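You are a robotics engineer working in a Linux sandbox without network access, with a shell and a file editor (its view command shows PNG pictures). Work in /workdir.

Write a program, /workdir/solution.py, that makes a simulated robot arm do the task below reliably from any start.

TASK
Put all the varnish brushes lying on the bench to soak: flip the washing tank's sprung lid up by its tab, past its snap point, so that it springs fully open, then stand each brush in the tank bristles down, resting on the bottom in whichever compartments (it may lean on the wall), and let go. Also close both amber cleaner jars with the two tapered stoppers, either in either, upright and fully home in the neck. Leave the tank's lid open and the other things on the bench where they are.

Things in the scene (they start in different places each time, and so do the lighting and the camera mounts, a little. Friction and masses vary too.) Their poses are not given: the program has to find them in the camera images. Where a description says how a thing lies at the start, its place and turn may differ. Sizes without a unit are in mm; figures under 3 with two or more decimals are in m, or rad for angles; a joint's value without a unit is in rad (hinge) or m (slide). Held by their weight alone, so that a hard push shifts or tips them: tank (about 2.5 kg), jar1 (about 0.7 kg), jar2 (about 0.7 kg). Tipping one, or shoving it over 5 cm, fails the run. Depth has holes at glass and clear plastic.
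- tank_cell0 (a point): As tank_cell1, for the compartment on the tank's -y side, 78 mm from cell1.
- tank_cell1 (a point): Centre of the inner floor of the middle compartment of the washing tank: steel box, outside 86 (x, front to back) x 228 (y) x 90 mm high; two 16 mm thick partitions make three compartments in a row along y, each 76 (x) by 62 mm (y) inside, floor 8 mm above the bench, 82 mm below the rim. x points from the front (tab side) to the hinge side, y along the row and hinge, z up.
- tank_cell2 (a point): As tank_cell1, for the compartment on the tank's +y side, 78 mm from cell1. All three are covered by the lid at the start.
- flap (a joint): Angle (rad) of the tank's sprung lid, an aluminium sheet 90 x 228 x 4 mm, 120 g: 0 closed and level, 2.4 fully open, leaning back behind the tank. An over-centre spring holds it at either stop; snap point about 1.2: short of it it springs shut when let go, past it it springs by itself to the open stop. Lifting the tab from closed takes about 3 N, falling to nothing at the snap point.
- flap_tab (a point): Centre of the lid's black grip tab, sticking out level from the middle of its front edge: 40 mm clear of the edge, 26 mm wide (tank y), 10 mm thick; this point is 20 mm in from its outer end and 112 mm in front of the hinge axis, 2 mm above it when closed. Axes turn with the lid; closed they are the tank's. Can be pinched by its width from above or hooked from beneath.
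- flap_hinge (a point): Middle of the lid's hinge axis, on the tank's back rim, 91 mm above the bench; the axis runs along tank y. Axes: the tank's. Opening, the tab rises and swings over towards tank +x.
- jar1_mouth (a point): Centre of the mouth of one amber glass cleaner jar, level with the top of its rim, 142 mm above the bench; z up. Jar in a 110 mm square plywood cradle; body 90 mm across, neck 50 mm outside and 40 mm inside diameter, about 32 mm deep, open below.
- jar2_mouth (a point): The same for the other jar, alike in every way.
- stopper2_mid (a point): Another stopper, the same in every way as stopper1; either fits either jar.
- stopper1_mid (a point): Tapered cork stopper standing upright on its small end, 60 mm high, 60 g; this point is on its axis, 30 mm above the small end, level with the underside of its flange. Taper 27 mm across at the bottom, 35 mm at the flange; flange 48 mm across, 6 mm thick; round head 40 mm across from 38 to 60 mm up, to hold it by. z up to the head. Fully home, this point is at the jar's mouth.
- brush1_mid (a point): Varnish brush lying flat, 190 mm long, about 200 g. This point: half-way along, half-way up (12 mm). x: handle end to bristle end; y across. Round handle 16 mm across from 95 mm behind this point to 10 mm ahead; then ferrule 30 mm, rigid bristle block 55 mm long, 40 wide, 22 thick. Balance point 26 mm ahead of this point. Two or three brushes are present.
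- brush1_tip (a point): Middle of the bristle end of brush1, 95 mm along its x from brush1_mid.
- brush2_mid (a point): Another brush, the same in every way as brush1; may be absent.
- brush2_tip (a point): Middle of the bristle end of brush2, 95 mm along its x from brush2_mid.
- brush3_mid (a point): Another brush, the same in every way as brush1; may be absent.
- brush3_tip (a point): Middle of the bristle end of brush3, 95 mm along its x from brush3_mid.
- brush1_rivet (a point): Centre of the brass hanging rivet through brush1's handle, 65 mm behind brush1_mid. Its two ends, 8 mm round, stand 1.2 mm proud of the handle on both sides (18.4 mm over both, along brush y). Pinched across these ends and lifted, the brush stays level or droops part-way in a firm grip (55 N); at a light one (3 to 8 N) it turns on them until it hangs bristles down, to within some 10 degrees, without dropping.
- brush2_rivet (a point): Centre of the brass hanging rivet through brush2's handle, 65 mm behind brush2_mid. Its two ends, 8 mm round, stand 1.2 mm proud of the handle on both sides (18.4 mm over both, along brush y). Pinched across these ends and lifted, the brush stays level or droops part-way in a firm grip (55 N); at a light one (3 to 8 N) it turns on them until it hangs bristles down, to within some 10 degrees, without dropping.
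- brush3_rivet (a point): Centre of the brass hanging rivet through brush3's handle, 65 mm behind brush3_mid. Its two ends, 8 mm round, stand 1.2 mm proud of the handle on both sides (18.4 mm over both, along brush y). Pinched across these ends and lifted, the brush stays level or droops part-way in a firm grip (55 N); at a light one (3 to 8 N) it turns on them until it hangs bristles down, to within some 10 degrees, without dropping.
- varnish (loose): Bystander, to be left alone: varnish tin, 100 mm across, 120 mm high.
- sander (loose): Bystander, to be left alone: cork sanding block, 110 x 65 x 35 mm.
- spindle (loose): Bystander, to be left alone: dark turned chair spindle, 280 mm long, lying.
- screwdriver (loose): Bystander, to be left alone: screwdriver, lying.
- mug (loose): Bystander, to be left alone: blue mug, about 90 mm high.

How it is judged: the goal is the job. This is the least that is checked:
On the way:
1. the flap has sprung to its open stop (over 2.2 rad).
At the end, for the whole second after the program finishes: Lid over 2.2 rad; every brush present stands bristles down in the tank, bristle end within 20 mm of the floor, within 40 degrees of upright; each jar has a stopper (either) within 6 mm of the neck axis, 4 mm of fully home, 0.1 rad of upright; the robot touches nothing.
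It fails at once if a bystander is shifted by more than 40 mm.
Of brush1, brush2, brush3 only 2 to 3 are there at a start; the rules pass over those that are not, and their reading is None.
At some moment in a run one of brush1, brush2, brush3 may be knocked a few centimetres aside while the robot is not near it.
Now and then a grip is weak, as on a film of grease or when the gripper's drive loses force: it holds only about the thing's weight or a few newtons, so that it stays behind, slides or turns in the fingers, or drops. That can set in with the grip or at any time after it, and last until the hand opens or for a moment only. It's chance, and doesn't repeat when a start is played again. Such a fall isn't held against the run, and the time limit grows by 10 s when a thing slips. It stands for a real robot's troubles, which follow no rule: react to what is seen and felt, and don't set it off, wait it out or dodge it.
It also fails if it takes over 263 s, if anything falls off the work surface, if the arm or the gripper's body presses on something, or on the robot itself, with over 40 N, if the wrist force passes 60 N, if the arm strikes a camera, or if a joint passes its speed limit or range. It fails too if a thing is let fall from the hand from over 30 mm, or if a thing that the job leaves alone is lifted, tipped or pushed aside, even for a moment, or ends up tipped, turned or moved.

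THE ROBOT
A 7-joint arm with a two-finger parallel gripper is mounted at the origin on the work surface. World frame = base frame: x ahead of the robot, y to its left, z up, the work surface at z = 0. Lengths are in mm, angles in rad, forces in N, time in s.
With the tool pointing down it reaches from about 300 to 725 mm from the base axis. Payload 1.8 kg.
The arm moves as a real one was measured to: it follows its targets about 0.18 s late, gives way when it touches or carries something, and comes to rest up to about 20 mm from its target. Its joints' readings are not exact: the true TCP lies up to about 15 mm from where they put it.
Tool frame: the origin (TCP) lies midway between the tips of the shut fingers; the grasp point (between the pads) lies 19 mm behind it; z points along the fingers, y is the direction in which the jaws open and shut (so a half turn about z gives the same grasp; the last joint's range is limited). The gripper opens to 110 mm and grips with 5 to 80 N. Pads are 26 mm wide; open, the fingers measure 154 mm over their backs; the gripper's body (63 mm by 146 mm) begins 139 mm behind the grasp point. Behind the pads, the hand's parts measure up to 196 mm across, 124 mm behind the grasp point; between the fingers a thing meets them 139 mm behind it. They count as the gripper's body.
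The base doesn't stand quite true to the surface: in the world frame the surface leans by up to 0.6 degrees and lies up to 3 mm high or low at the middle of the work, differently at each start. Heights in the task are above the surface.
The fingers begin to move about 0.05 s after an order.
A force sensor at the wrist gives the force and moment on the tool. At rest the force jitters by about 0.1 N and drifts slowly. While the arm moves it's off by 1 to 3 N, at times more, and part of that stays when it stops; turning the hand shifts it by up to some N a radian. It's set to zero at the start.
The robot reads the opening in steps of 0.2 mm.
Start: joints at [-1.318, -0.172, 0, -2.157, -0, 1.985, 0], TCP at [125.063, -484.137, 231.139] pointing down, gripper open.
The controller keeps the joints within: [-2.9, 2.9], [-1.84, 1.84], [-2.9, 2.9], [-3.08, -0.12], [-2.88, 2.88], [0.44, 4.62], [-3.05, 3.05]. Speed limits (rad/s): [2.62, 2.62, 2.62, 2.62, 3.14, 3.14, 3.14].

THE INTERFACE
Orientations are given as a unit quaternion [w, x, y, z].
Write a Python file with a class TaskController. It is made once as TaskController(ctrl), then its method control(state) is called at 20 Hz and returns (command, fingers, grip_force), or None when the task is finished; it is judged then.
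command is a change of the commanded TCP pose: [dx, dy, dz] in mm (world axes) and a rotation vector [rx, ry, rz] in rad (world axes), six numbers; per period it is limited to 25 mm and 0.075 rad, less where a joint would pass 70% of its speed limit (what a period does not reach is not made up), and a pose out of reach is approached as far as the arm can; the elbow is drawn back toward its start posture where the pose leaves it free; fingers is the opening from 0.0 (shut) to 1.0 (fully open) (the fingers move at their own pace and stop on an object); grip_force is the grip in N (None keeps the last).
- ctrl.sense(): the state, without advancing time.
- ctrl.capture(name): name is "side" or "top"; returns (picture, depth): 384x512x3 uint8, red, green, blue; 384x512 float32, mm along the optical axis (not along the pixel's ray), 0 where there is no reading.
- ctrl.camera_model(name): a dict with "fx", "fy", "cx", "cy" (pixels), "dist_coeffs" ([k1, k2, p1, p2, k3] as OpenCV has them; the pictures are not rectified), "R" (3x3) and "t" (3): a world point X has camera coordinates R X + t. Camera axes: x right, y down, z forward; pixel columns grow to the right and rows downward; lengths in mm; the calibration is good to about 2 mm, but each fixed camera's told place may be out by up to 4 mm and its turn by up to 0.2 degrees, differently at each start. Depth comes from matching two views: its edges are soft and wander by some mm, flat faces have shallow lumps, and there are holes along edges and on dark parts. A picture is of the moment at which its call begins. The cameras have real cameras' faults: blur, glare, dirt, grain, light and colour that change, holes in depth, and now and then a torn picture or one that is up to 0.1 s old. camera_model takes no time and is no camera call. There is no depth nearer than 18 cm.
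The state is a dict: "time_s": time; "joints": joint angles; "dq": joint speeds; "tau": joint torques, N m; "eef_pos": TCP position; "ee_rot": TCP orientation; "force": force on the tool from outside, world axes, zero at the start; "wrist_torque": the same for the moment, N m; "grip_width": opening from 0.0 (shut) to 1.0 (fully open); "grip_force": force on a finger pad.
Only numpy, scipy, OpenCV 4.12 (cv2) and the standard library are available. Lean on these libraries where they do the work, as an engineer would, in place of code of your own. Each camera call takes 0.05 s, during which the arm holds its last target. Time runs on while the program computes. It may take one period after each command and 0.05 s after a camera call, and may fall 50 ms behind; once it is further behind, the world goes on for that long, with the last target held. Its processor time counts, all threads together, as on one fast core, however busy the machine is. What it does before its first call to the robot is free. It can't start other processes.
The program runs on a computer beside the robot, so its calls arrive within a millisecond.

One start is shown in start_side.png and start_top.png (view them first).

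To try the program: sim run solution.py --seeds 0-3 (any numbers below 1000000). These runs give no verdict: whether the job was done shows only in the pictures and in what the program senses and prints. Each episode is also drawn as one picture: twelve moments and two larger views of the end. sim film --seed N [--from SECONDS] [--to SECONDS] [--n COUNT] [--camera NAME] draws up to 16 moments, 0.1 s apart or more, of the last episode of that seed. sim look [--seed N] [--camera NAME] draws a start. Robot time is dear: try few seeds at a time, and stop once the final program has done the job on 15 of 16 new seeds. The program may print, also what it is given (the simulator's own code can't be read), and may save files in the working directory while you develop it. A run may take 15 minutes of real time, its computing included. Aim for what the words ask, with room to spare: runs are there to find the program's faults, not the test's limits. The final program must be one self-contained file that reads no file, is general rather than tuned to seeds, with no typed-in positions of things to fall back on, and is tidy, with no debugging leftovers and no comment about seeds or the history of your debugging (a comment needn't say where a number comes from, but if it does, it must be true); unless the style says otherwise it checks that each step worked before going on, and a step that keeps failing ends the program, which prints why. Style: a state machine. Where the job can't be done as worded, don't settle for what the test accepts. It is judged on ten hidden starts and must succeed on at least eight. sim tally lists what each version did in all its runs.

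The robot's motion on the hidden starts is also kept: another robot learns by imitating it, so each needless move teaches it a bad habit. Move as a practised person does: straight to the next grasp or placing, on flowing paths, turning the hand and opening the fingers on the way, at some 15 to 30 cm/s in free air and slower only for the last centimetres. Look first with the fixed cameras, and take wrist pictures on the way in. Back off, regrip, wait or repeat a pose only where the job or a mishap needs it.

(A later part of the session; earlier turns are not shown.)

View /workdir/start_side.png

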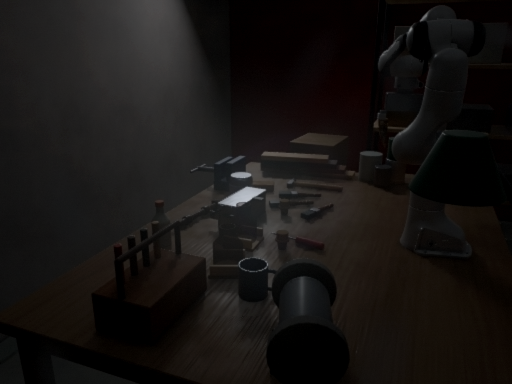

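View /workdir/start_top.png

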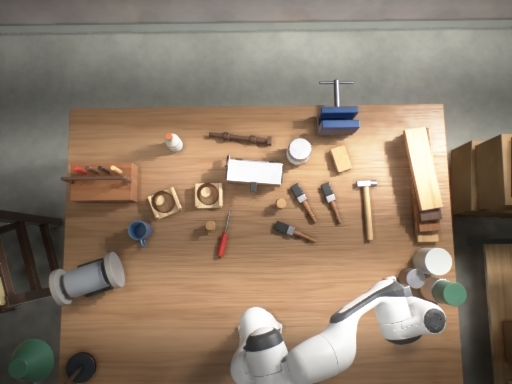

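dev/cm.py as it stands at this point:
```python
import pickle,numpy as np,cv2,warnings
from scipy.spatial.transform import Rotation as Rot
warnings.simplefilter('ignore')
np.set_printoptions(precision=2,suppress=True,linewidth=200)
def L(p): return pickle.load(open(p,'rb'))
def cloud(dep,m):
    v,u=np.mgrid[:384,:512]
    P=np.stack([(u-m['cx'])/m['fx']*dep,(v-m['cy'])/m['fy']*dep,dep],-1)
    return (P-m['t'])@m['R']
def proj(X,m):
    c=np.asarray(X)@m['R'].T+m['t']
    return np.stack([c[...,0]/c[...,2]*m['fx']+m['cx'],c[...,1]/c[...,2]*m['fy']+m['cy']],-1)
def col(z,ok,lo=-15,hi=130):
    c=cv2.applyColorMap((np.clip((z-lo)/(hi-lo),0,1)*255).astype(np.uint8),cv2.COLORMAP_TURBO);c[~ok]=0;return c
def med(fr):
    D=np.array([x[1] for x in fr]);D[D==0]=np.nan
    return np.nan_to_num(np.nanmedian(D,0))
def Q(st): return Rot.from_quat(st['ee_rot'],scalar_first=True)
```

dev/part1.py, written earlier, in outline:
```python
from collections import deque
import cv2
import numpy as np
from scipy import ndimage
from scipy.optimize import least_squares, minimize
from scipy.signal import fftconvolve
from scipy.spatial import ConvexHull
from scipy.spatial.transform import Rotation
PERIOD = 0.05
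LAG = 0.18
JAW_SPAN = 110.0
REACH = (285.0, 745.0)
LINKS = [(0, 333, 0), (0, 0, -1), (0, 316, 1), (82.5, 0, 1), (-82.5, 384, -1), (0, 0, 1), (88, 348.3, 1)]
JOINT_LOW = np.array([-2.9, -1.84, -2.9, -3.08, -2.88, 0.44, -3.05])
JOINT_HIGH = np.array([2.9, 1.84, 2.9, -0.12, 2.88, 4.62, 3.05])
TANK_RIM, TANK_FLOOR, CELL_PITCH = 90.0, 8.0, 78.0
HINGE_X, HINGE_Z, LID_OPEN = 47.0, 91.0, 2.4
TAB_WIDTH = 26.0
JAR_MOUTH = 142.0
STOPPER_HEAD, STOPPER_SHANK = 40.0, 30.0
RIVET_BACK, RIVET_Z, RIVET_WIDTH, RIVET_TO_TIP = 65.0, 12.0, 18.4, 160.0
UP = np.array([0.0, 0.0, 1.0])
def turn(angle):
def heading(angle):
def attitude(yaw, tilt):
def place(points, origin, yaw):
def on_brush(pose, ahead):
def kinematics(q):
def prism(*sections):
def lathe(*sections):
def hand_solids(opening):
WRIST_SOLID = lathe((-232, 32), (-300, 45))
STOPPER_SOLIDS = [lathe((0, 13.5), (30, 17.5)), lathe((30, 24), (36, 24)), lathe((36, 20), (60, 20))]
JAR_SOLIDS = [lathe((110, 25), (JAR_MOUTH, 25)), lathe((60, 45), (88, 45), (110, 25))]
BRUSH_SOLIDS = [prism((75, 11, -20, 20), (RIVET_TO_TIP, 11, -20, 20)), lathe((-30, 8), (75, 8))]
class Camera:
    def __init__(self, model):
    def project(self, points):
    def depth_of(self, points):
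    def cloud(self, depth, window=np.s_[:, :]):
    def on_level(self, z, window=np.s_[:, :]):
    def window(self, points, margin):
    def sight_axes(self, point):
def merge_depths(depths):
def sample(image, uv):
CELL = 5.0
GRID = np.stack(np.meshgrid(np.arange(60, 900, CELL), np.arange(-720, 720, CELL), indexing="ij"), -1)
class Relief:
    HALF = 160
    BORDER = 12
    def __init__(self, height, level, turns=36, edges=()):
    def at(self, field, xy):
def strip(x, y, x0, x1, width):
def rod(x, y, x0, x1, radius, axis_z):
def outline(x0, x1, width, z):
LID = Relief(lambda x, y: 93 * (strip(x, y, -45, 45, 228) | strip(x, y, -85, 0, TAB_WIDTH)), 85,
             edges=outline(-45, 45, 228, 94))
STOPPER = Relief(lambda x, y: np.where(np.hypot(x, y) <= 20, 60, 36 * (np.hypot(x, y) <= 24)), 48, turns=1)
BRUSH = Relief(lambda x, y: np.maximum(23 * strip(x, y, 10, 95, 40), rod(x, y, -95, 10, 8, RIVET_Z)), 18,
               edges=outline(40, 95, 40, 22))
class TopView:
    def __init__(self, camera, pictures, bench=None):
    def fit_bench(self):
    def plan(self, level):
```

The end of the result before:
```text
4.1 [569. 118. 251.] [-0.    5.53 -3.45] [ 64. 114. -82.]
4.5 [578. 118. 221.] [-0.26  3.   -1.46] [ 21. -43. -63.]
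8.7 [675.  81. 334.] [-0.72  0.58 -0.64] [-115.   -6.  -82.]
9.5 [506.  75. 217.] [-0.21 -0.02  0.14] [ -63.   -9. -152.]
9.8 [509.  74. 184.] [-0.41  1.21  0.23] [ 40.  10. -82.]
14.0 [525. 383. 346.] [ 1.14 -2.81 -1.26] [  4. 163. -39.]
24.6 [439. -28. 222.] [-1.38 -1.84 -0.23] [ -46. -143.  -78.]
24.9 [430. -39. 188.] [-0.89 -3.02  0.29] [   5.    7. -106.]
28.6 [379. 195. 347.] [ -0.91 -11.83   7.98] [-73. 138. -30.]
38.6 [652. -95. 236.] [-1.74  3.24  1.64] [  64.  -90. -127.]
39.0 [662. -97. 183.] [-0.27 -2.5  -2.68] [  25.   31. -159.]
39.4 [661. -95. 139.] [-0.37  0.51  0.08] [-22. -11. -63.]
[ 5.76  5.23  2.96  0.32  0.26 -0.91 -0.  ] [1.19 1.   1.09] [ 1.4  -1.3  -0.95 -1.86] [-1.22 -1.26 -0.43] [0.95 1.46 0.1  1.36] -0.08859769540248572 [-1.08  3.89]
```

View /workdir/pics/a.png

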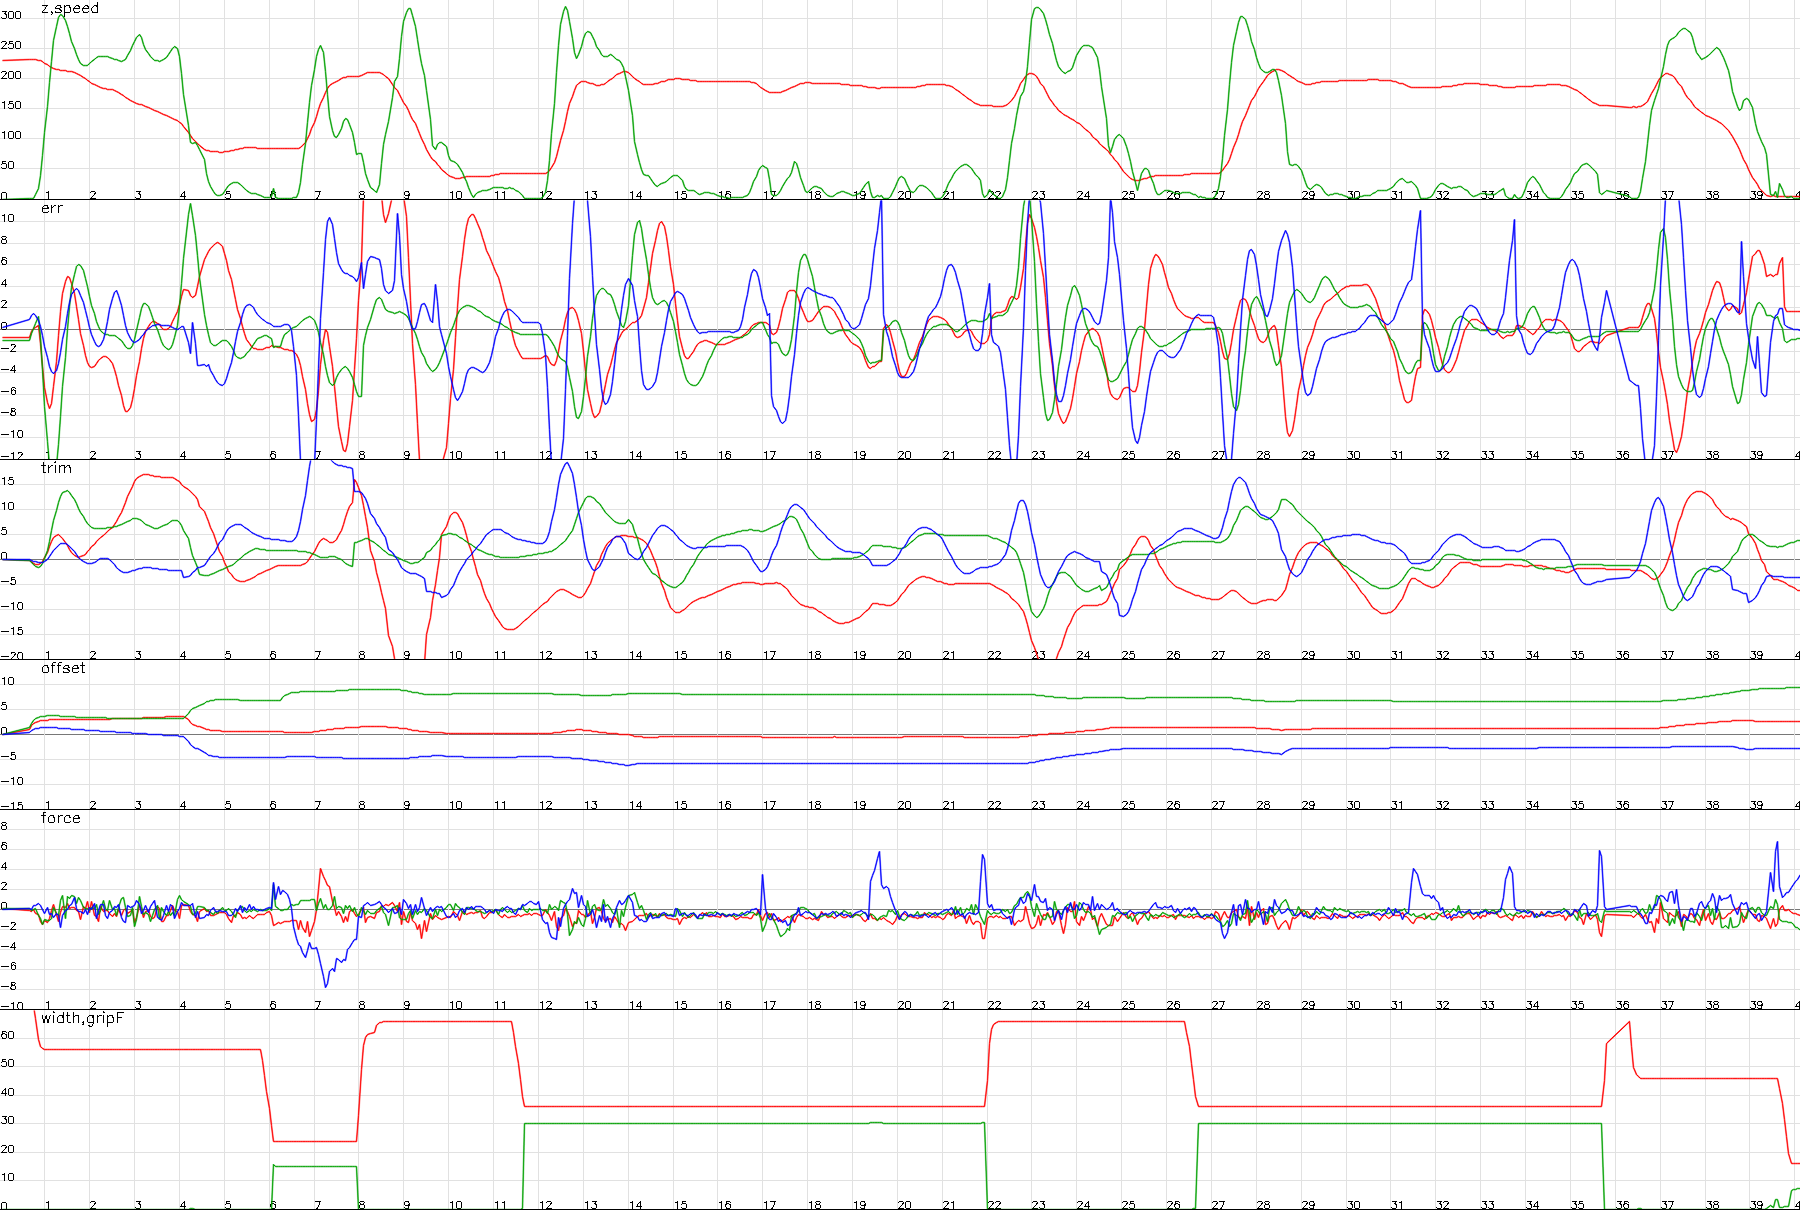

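```bash
cd /workdir; cat > dev/ident.py <<'E'
from cm import *
import part1 as S
from scipy.optimize import least_squares
def jac(q):
    T,o,a=S.kinematics(q);return T,np.r_[np.cross(a,T[:3,3]-o).T/1000,a.T]
def load(name):
    if name[0]=='e':
        lg=L('data/%s.pkl'%name)['log'];st=[l[0] for l in lg];P=np.array([l[1] for l in lg]);Rq=np.array([l[2] for l in lg])  # command in force before this state
    else:
        lg=L('data/%s.pkl'%name)['log'];st=[l['st'] for l in lg[1:]];P=np.array([l['sent'] for l in lg[:-1]]);Rq=np.array([l['sentr'] for l in lg[:-1]])
    return dict(t=np.array([s['time_s'] for s in st]),q=np.array([s['joints'] for s in st]),dq=np.array([s['dq'] for s in st]),tau=np.array([s['tau'] for s in st]),f=np.array([s['force'] for s in st]),P=P,R=Rot.from_quat(Rq).as_matrix())
Q0=np.array([-1.318,-0.172,0,-2.157,0,1.985,0])
def ikstep(q,p,R,k):
    T,J=jac(q);Jp=np.linalg.pinv(J);q=q+k*(np.eye(7)-Jp@J)@(Q0-q)
    for _ in range(2):
        T,J=jac(q);q=q+np.linalg.pinv(J)@np.r_[(p-T[:3,3])/1000,Rot.from_matrix(R@T[:3,:3].T).as_rotvec()]
    return q
def qd(d,k):
    q=Q0.copy();o=[]
    for p,R in zip(d['P'],d['R']):q=ikstep(q,p,R,k);o.append(q)
    return np.array(o)
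if __name__=='__main__':
  d=load('e000')
  for k in (0,.001,.003,.01,.03): print(k,(qd(d,k)-d['q']).std(0)*1000)
  print(d['q'][::30])
E
python3 dev/ident.py
```

```text
0 [348.72 149.33 355.72  74.28 307.47  51.89 214.82]
0.001 [326.56 137.1  330.11  74.28 284.81  47.08 200.09]
0.003 [299.49 123.51 298.64  74.37 256.09  42.38 181.77]
0.01 [265.16 106.37 257.79  74.61 215.04  38.16 157.1 ]
0.03 [248.05  96.35 235.2   74.73 190.64  36.52 144.62]
[[-1.32 -0.17  0.   -2.16 -0.    1.99  0.  ]
 [-1.   -0.17  0.24 -2.21  0.03  2.04  0.13]
 [-0.8  -0.05  0.21 -2.1   0.03  2.05  0.18]
 [-0.45 -0.11  0.29 -2.17  0.03  2.05  0.06]
 [-0.24 -0.11  0.23 -2.17  0.03  2.06 -0.  ]
 [-0.08 -0.23  0.07 -2.3   0.03  2.06 -0.96]
 [-0.03 -0.28  0.03 -2.35  0.02  2.06 -1.2 ]
 [-0.07 -0.28  0.06 -2.35  0.02  2.06 -0.53]
 [-0.18 -0.28  0.17 -2.35  0.04  2.06  0.95]
 [-0.18 -0.28  0.16 -2.35  0.04  2.06  1.51]
 [ 0.01 -0.28  0.12 -2.35  0.04  2.06  1.35]
 [ 0.37 -0.1   0.18 -2.12  0.03  2.04  0.57]
 [ 0.43 -0.07  0.1  -2.09  0.02  2.03  0.44]
 [ 0.36  0.28  0.04 -1.63  0.    1.93 -0.58]
 [ 0.36  0.14 -0.02 -1.91  0.    2.04 -0.46]
 [ 0.09 -0.43 -0.1  -2.89 -0.05  2.44  0.01]
 [ 0.07 -0.43 -0.12 -2.89 -0.06  2.45  0.02]
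 [-0.21  0.17 -0.28 -1.97  0.04  2.15 -0.5 ]]
```

```bash
cd /workdir; cat > dev/id2.py <<'E'
from ident import *
MASS=[(2.93,(0,-18,-39)),(2.94,(3,-74,9)),(2.24,(41,-5,-29)),(2.62,(-46,63,-9)),(2.33,(-2,29,-97)),(1.82,(60,-41,-10)),(0.63,(5,9,90-348)),(1.3,(0,0,-185))]
def frames(q):
    fr=np.eye(4);o=[]
    for (a,d,tw),an in zip(S.LINKS,q):
        ct,st=np.cos(tw*np.pi/2),np.sin(tw*np.pi/2);c,s=np.cos(an),np.sin(an)
        fr=fr@np.array([[c,-s,0,a],[s*ct,c*ct,-st,-d*st],[s*st,c*st,ct,d*ct],[0,0,0,1]]);o.append(fr)
    return np.array(o)
def MG(q):
    F=frames(q);M=np.zeros((7,7));G=[]
    for i,(m,c) in enumerate(MASS):
        k=min(i,6);p=F[k,:3,:3]@c+F[k,:3,3];J=np.cross(F[:,:3,2],p-F[:,:3,3]).T/1000;J[:,k+1:]=0
        Jw=F[:,:3,2].T.copy();Jw[:,k+1:]=0
        M+=m*J.T@J+0.008*Jw.T@Jw*(m/2.5);G.append(m*9.81*J[2])
    return M,np.array(G)
def prep(n):
    d=load(n);t=d['t'];ok=np.r_[False,(np.diff(t)[1:]<.06)&(np.diff(t)[:-1]<.06),False]
    d['ddq']=np.gradient(d['dq'],t,axis=0);TJ=[jac(q) for q in d['q']];d['J']=np.array([x[1] for x in TJ]);T=np.array([x[0] for x in TJ])
    d['e']=np.c_[(d['P']-T[:,:3,3])/1000,Rot.from_matrix(d['R']@T[:,:3,:3].transpose(0,2,1)).as_rotvec()]
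    mg=[MG(q) for q in d['q']];d['M']=np.array([x[0] for x in mg]);d['G']=np.array([x[1] for x in mg])
    ok&=np.linalg.norm(d['f'],axis=1)<2.5
    return {k:v[ok] for k,v in d.items()}
if __name__=='__main__':
  ds=[prep('e000'),prep('r170_6000')];d={k:np.concatenate([x[k] for x in ds]) for k in ds[0]}
  g=d['G'].sum(1);r=d['tau']-g
  print('tau-g',r.mean(0),r.std(0))
  for j in range(7):
    mv=abs(d['dq'][:,j])>.02;Ma=np.einsum('nij,nj->ni',d['M'],d['ddq'])[:,j]
    A=np.c_[np.sign(d['dq'][:,j]),d['dq'][:,j],Ma,d['ddq'][:,j],np.ones(len(g)),g[:,j]]
    c=np.linalg.lstsq(A[mv],r[mv,j],rcond=None)[0];print(j,mv.sum(),c,(A@c-r[:,j])[mv].std())
  W=np.array([1000]*3+[300]*3)
  for mode in (0,1):
    def pred(p):
        K=np.exp(p[:7]);D=p[7:14];F=p[14:21];c=p[21:28]
        Km=np.eye(7)*K+0*d['M']
        tq=np.einsum('nij,nj->ni',d['M']+np.diag(p[28:35]),d['ddq'])+D*d['dq']+F*np.tanh(d['dq']/np.exp(p[35]))+c
        if mode:
            Km=Km+np.einsum('nki,k,nkj->nij',d['J'],np.repeat(np.exp(p[36:38]),3),d['J'])
            tq=tq+np.einsum('nki,k,nkj,nj->ni',d['J'],np.repeat(p[38:40],3),d['J'],d['dq'])
        return np.einsum('nij,nj->ni',d['J'],np.linalg.solve(Km,tq[...,None])[...,0])
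    p0=np.r_[np.log([100.]*7),[15]*7,[.5]*7,[0]*7,[.1]*7,np.log(.01),np.log([400,10]),40,2]
    f=least_squares(lambda p:np.r_[((pred(p)-d['e'])*W).ravel(),(p-p0)*.05],p0,loss='soft_l1',max_nfev=60)
    p=f.x;print('K',np.exp(p[:7]),'\nD/K',p[7:14]/np.exp(p[:7]),'D',p[7:14],'\nF',p[14:21],'F/K',p[14:21]/np.exp(p[:7])*1000,'\nc',p[21:28],'\narm',p[28:35],np.exp(p[35:38]),p[38:])
    print('res',((pred(p)-d['e'])*1000).std(0),np.median(abs(pred(p)-d['e'])*1000,0))
E
python3 dev/id2.py
```

```text
tau-g [-0.15 -0.8  -0.23  0.55  0.06 -0.09 -0.06] [0.92 1.27 0.86 1.06 0.73 0.49 0.46]
0 817 [ 0.73  1.13  0.94  0.4  -0.45  0.  ] 0.18455234253308891
1 556 [ 1.11  0.35  1.12 -0.03  0.06  0.03] 0.3093811216667542
2 769 [ 0.66  1.23  1.11 -0.16  0.03  0.06] 0.17527843258269793
3 588 [ 0.96  0.34  1.11  0.1  -1.2   0.07] 0.19766301294365715
4 288 [ 0.85 -0.14  0.65  0.1  -0.07  0.17] 0.049742704574084605
5 454 [ 0.59 -0.16  0.89  0.05 -0.77  0.21] 0.050510858679170524
6 567 [ 0.51  0.05  1.63  0.04 -0.01 -0.08] 0.03460426750884571
K [610.12 554.87 523.92 618.55 202.09 293.22  19.04] 
D/K [0.17 0.24 0.19 0.23 0.17 0.24 0.18] D [102.   133.4  100.88 142.64  33.53  71.29   3.52] 
F [1.36 1.41 0.26 1.5  2.3  2.36 0.35] F/K [ 2.24  2.54  0.5   2.42 11.38  8.04 18.56] 
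c [-6.86 -4.67  6.83 -0.61  0.39 -1.97 -0.  ] 
arm [5.65 9.88 4.73 9.86 0.75 4.31 0.2 ] [  0. 400.  10.] [40.  2.]
res [ 4.79  2.93  3.44  8.21 10.03  9.21] [2.97 1.85 1.44 5.09 6.2  4.68]
K [175.64  41.72 119.52  12.04 132.38  57.37   0.32] 
D/K [0.16 0.21 0.2  0.42 0.16 0.16 0.17] D [27.36  8.86 24.34  5.04 20.66  9.17  0.05] 
F [1.34 0.77 0.38 0.45 2.41 1.19 0.02] F/K [ 7.61 18.39  3.15 37.47 18.23 20.77 61.05] 
c [-1.48 -0.67  1.57  0.08  0.36 -0.31  0.  ] 
arm [2.26 0.44 0.91 0.58 0.18 0.64 0.  ] [  0.   234.58   0.72] [33.7   0.14]
res [3.91 2.73 2.26 7.49 7.47 8.91] [2.48 1.64 1.29 4.15 4.13 3.68]
```

```bash
cd /workdir; cat > dev/id3.py <<'E'
from id2 import *
from scipy.signal import lfilter
def cmdsig(d):
    t=d['t'];tt=np.arange(0,t[-1]+.1,.005);i=np.clip(np.searchsorted(t-.05,tt+1e-6)-1,0,None)
    rv=(Rot.from_matrix(d['R'])*Rot.from_euler('x',np.pi).inv()).as_rotvec()
    return tt,np.c_[d['P'],rv][i]
raw=[load('e000'),load('r170_6000')];ds=[prep('e000'),prep('r170_6000')];sig=[cmdsig(x) for x in raw]
d={k:np.concatenate([x[k] for x in ds]) for k in ds[0]};T=np.array([jac(q)[0] for q in d['q']])
G=d['G'];r=d['tau']-G.sum(1)
W=np.array([1000]*3+[300]*3)
def E(delay,tf):
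    o=[]
    for (tt,X),x in zip(sig,ds):
        a=np.exp(-.005/tf);Y=lfilter([1-a],[1,-a],X-X[0],axis=0)+X[0]
        o.append(np.stack([np.interp(x['t']-delay,tt,y) for y in Y.T],1))
    Y=np.concatenate(o)
    return np.c_[(Y[:,:3]-T[:,:3,3])/1000,(Rot.from_rotvec(Y[:,3:])*Rot.from_euler('x',np.pi)*Rot.from_matrix(T[:,:3,:3]).inv()).as_rotvec()]
for mode in (0,1):
    def res(p):
        K=np.exp(p[:7]);Km=np.eye(7)*K+0*d['M']
        tq=r+p[7:14]*d['dq']+p[14:21]+np.einsum('nij,i->nj',G[:,[2,4,6,7]],p[21:25])
        if mode:
            Km=Km+np.einsum('nki,k,nkj->nij',d['J'],np.repeat(np.exp(p[27:29]),3),d['J'])
            tq=tq+np.einsum('nki,k,nkj,nj->ni',d['J'],np.repeat(p[29:31],3),d['J'],d['dq'])
        return np.einsum('nij,nj->ni',d['J'],np.linalg.solve(Km,tq[...,None])[...,0])-E(p[25],np.exp(p[26]))
    p0=np.r_[np.log([100.]*7),[10]*7,[0]*7,[0]*4,.04,np.log(.04),np.log([400,10]),40,2]
    f=least_squares(lambda p:np.r_[(res(p)*W).ravel(),(p-p0)*.05],p0,loss='soft_l1',max_nfev=60,x_scale='jac');p=f.x
    print('K',np.exp(p[:7]),'\nD',p[7:14],p[7:14]/np.exp(p[:7]),'\nc',p[14:25],'\ndelay',p[25]*1000,np.exp(p[26])*1000,np.exp(p[27:29]),p[29:])
    e=res(p)*1000;n=len(ds[0]['t']);print('res',e[:n].std(0),e[n:].std(0),np.median(abs(e),0))
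    print(np.c_[d['t'],e][::45])
E
python3 dev/id3.py
```

```text
K [412.03 376.52 968.05 366.98  71.85  60.97  27.19] 
D [ 8.1  38.49 37.18 33.79  1.59  6.38  0.89] [0.02 0.1  0.04 0.09 0.02 0.1  0.03] 
c [-0.93 -4.23  5.42 -1.63  0.03 -0.02  0.05 -0.3   0.05 -0.15 -0.08] 
delay 54.99999363309695 123.84969496982959 [400.  10.] [40.  2.]
res [3.41 2.11 1.88 4.54 6.68 3.53] [3.   1.82 3.13 4.92 4.98 3.05] [2.39 1.08 0.93 3.37 4.11 1.89]
[[  0.4    0.77   2.97   1.01   0.93  -0.36  -0.29]
 [  2.65  -4.83   5.28   0.17  -0.04  -3.94   4.01]
 [  5.35  -0.98   3.26   0.09  -6.92   1.27  -3.5 ]
 [  8.     0.75  -0.19   0.34   0.02   7.09  -1.91]
 [ 10.65   0.84   0.94  -0.08   6.27   7.7  -10.  ]
 [ 12.9    1.08   0.78  -0.07   0.39   6.34  -0.68]
 [ 15.15   0.65  -1.12  -0.06  -2.82   7.26  -0.15]
 [ 17.8   -6.31  -0.92  -2.53   3.42  -5.58   0.02]
 [ 20.5   -5.15  -0.56  -4.13   4.97  -0.13   2.39]
 [ 23.15   4.28   0.09  -1.56   1.98   2.04  -1.38]
 [ 25.45  -0.1    1.84  -0.65   6.08   8.91   4.73]
 [ 28.15  -3.89   2.67  -1.19  -4.42   1.89  -2.05]
 [  1.8    0.62   3.14   0.68   5.28   3.72  -5.39]
 [  4.05  -5.85   1.03  -4.4    8.35   4.69  -4.9 ]
 [  8.1   -4.36   0.58  -2.9    2.28  -1.13  -1.8 ]
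 [ 11.     5.16   0.81  -1.22  -2.87   3.29  -0.81]
 [ 13.55  -1.15   0.63   1.69  -1.91  -4.67   5.81]
 [ 16.     3.16   0.75   3.09   0.37   1.95  -1.38]
 [ 18.6    3.52   0.48   0.1    1.08   2.26  -0.22]
 [ 21.2   -0.77  -2.26  -0.19  -7.98   3.28  -1.31]
 [ 23.65   6.72  -2.47  -0.87  -6.44  -0.6   -0.1 ]
 [ 26.25   2.44   0.01  -1.88  -3.65   0.04  -2.92]
 [ 28.8   -1.06  -2.42  -0.29  -3.99 -10.53  -1.58]
 [ 31.05   4.77   0.48  -0.6    1.29   6.9    1.4 ]
 [ 33.75  -1.61  -3.04   3.54   7.68  -5.04   2.07]
 [ 36.67   5.09   1.56   2.63   0.69  -7.55   4.12]
 [ 39.22   3.29  -1.05  -6.39 -10.03   4.32  -5.67]]
K [179.    55.18 509.35  39.82  29.16  23.22  10.74] 
D [13.63  8.13 51.99  6.94  1.03  1.78  1.  ] [0.08 0.15 0.1  0.17 0.04 0.08 0.09] 
c [ 1.31  0.62 -0.77 -0.77 -0.6   1.34  0.04 -0.62  1.1  -0.9  -0.72] 
delay 56.70080759841708 49.49692982916502 [232.83  14.17] [20.78  1.58]
res [1.56 1.19 1.52 2.47 2.34 1.95] [2.63 1.37 2.51 2.94 3.87 1.56] [2.19 0.82 1.66 1.73 2.09 0.92]
[[ 0.4   1.45  0.64 -2.3   0.8  -0.41 -1.15]
 [ 2.65 -1.57  2.73 -2.54  3.64  3.44  1.23]
 [ 5.35 -1.55  1.42 -2.66  1.79  4.02 -1.9 ]
 [ 8.    0.17  0.33 -0.06  2.19 -2.13  0.07]
 [10.65 -1.29  0.57 -0.91  1.07  1.91 -3.57]
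 [12.9  -0.66  0.69 -1.    3.02 -0.6  -0.57]
 [15.15 -0.46 -0.46 -0.9  -4.46  0.7  -0.87]
 [17.8  -2.69  0.37 -0.19  2.51 -0.93 -1.9 ]
 [20.5  -3.01  0.89 -0.24  1.5   1.17  0.73]
 [23.15  2.72 -0.05  0.12  3.13 -4.01 -2.24]
 [25.45 -3.22  1.31 -2.39 -0.02  2.89  5.45]
 [28.15 -1.63  0.1   0.29 -5.12  1.27 -2.95]
 [ 1.8  -0.14  1.47 -2.38  4.62  0.97 -1.93]
 [ 4.05 -3.03  1.69 -3.21  9.17  7.79 -1.93]
 [ 8.1  -1.02  0.45 -0.16  1.77 -2.1  -1.45]
 [11.    6.11  0.69  2.01 -1.8  -5.62  0.52]
 [13.55  2.35  0.5   4.39 -2.67 -1.38  4.72]
 [16.    2.49 -0.69  1.27 -1.11  2.33 -0.93]
 [18.6   4.73  0.79  2.11  2.62 -3.86 -0.09]
 [21.2   2.07 -1.79 -1.38 -3.1   3.46 -0.45]
 [23.65  3.84 -1.74  2.15  1.73 -0.74 -1.16]
 [26.25  3.98 -0.41  2.07 -0.35 -1.33 -0.14]
 [28.8   0.58 -2.41 -0.04 -3.9   1.67 -0.05]
 [31.05  3.59  0.37  1.59  0.96 -2.38 -0.77]
 [33.75  1.97 -0.53  3.47  1.38 -3.34  0.59]
 [36.67  4.67  1.91  7.78  1.01 -7.24  2.66]
 [39.22  1.43 -2.13 -2.72 -5.86  5.67 -2.33]]
```

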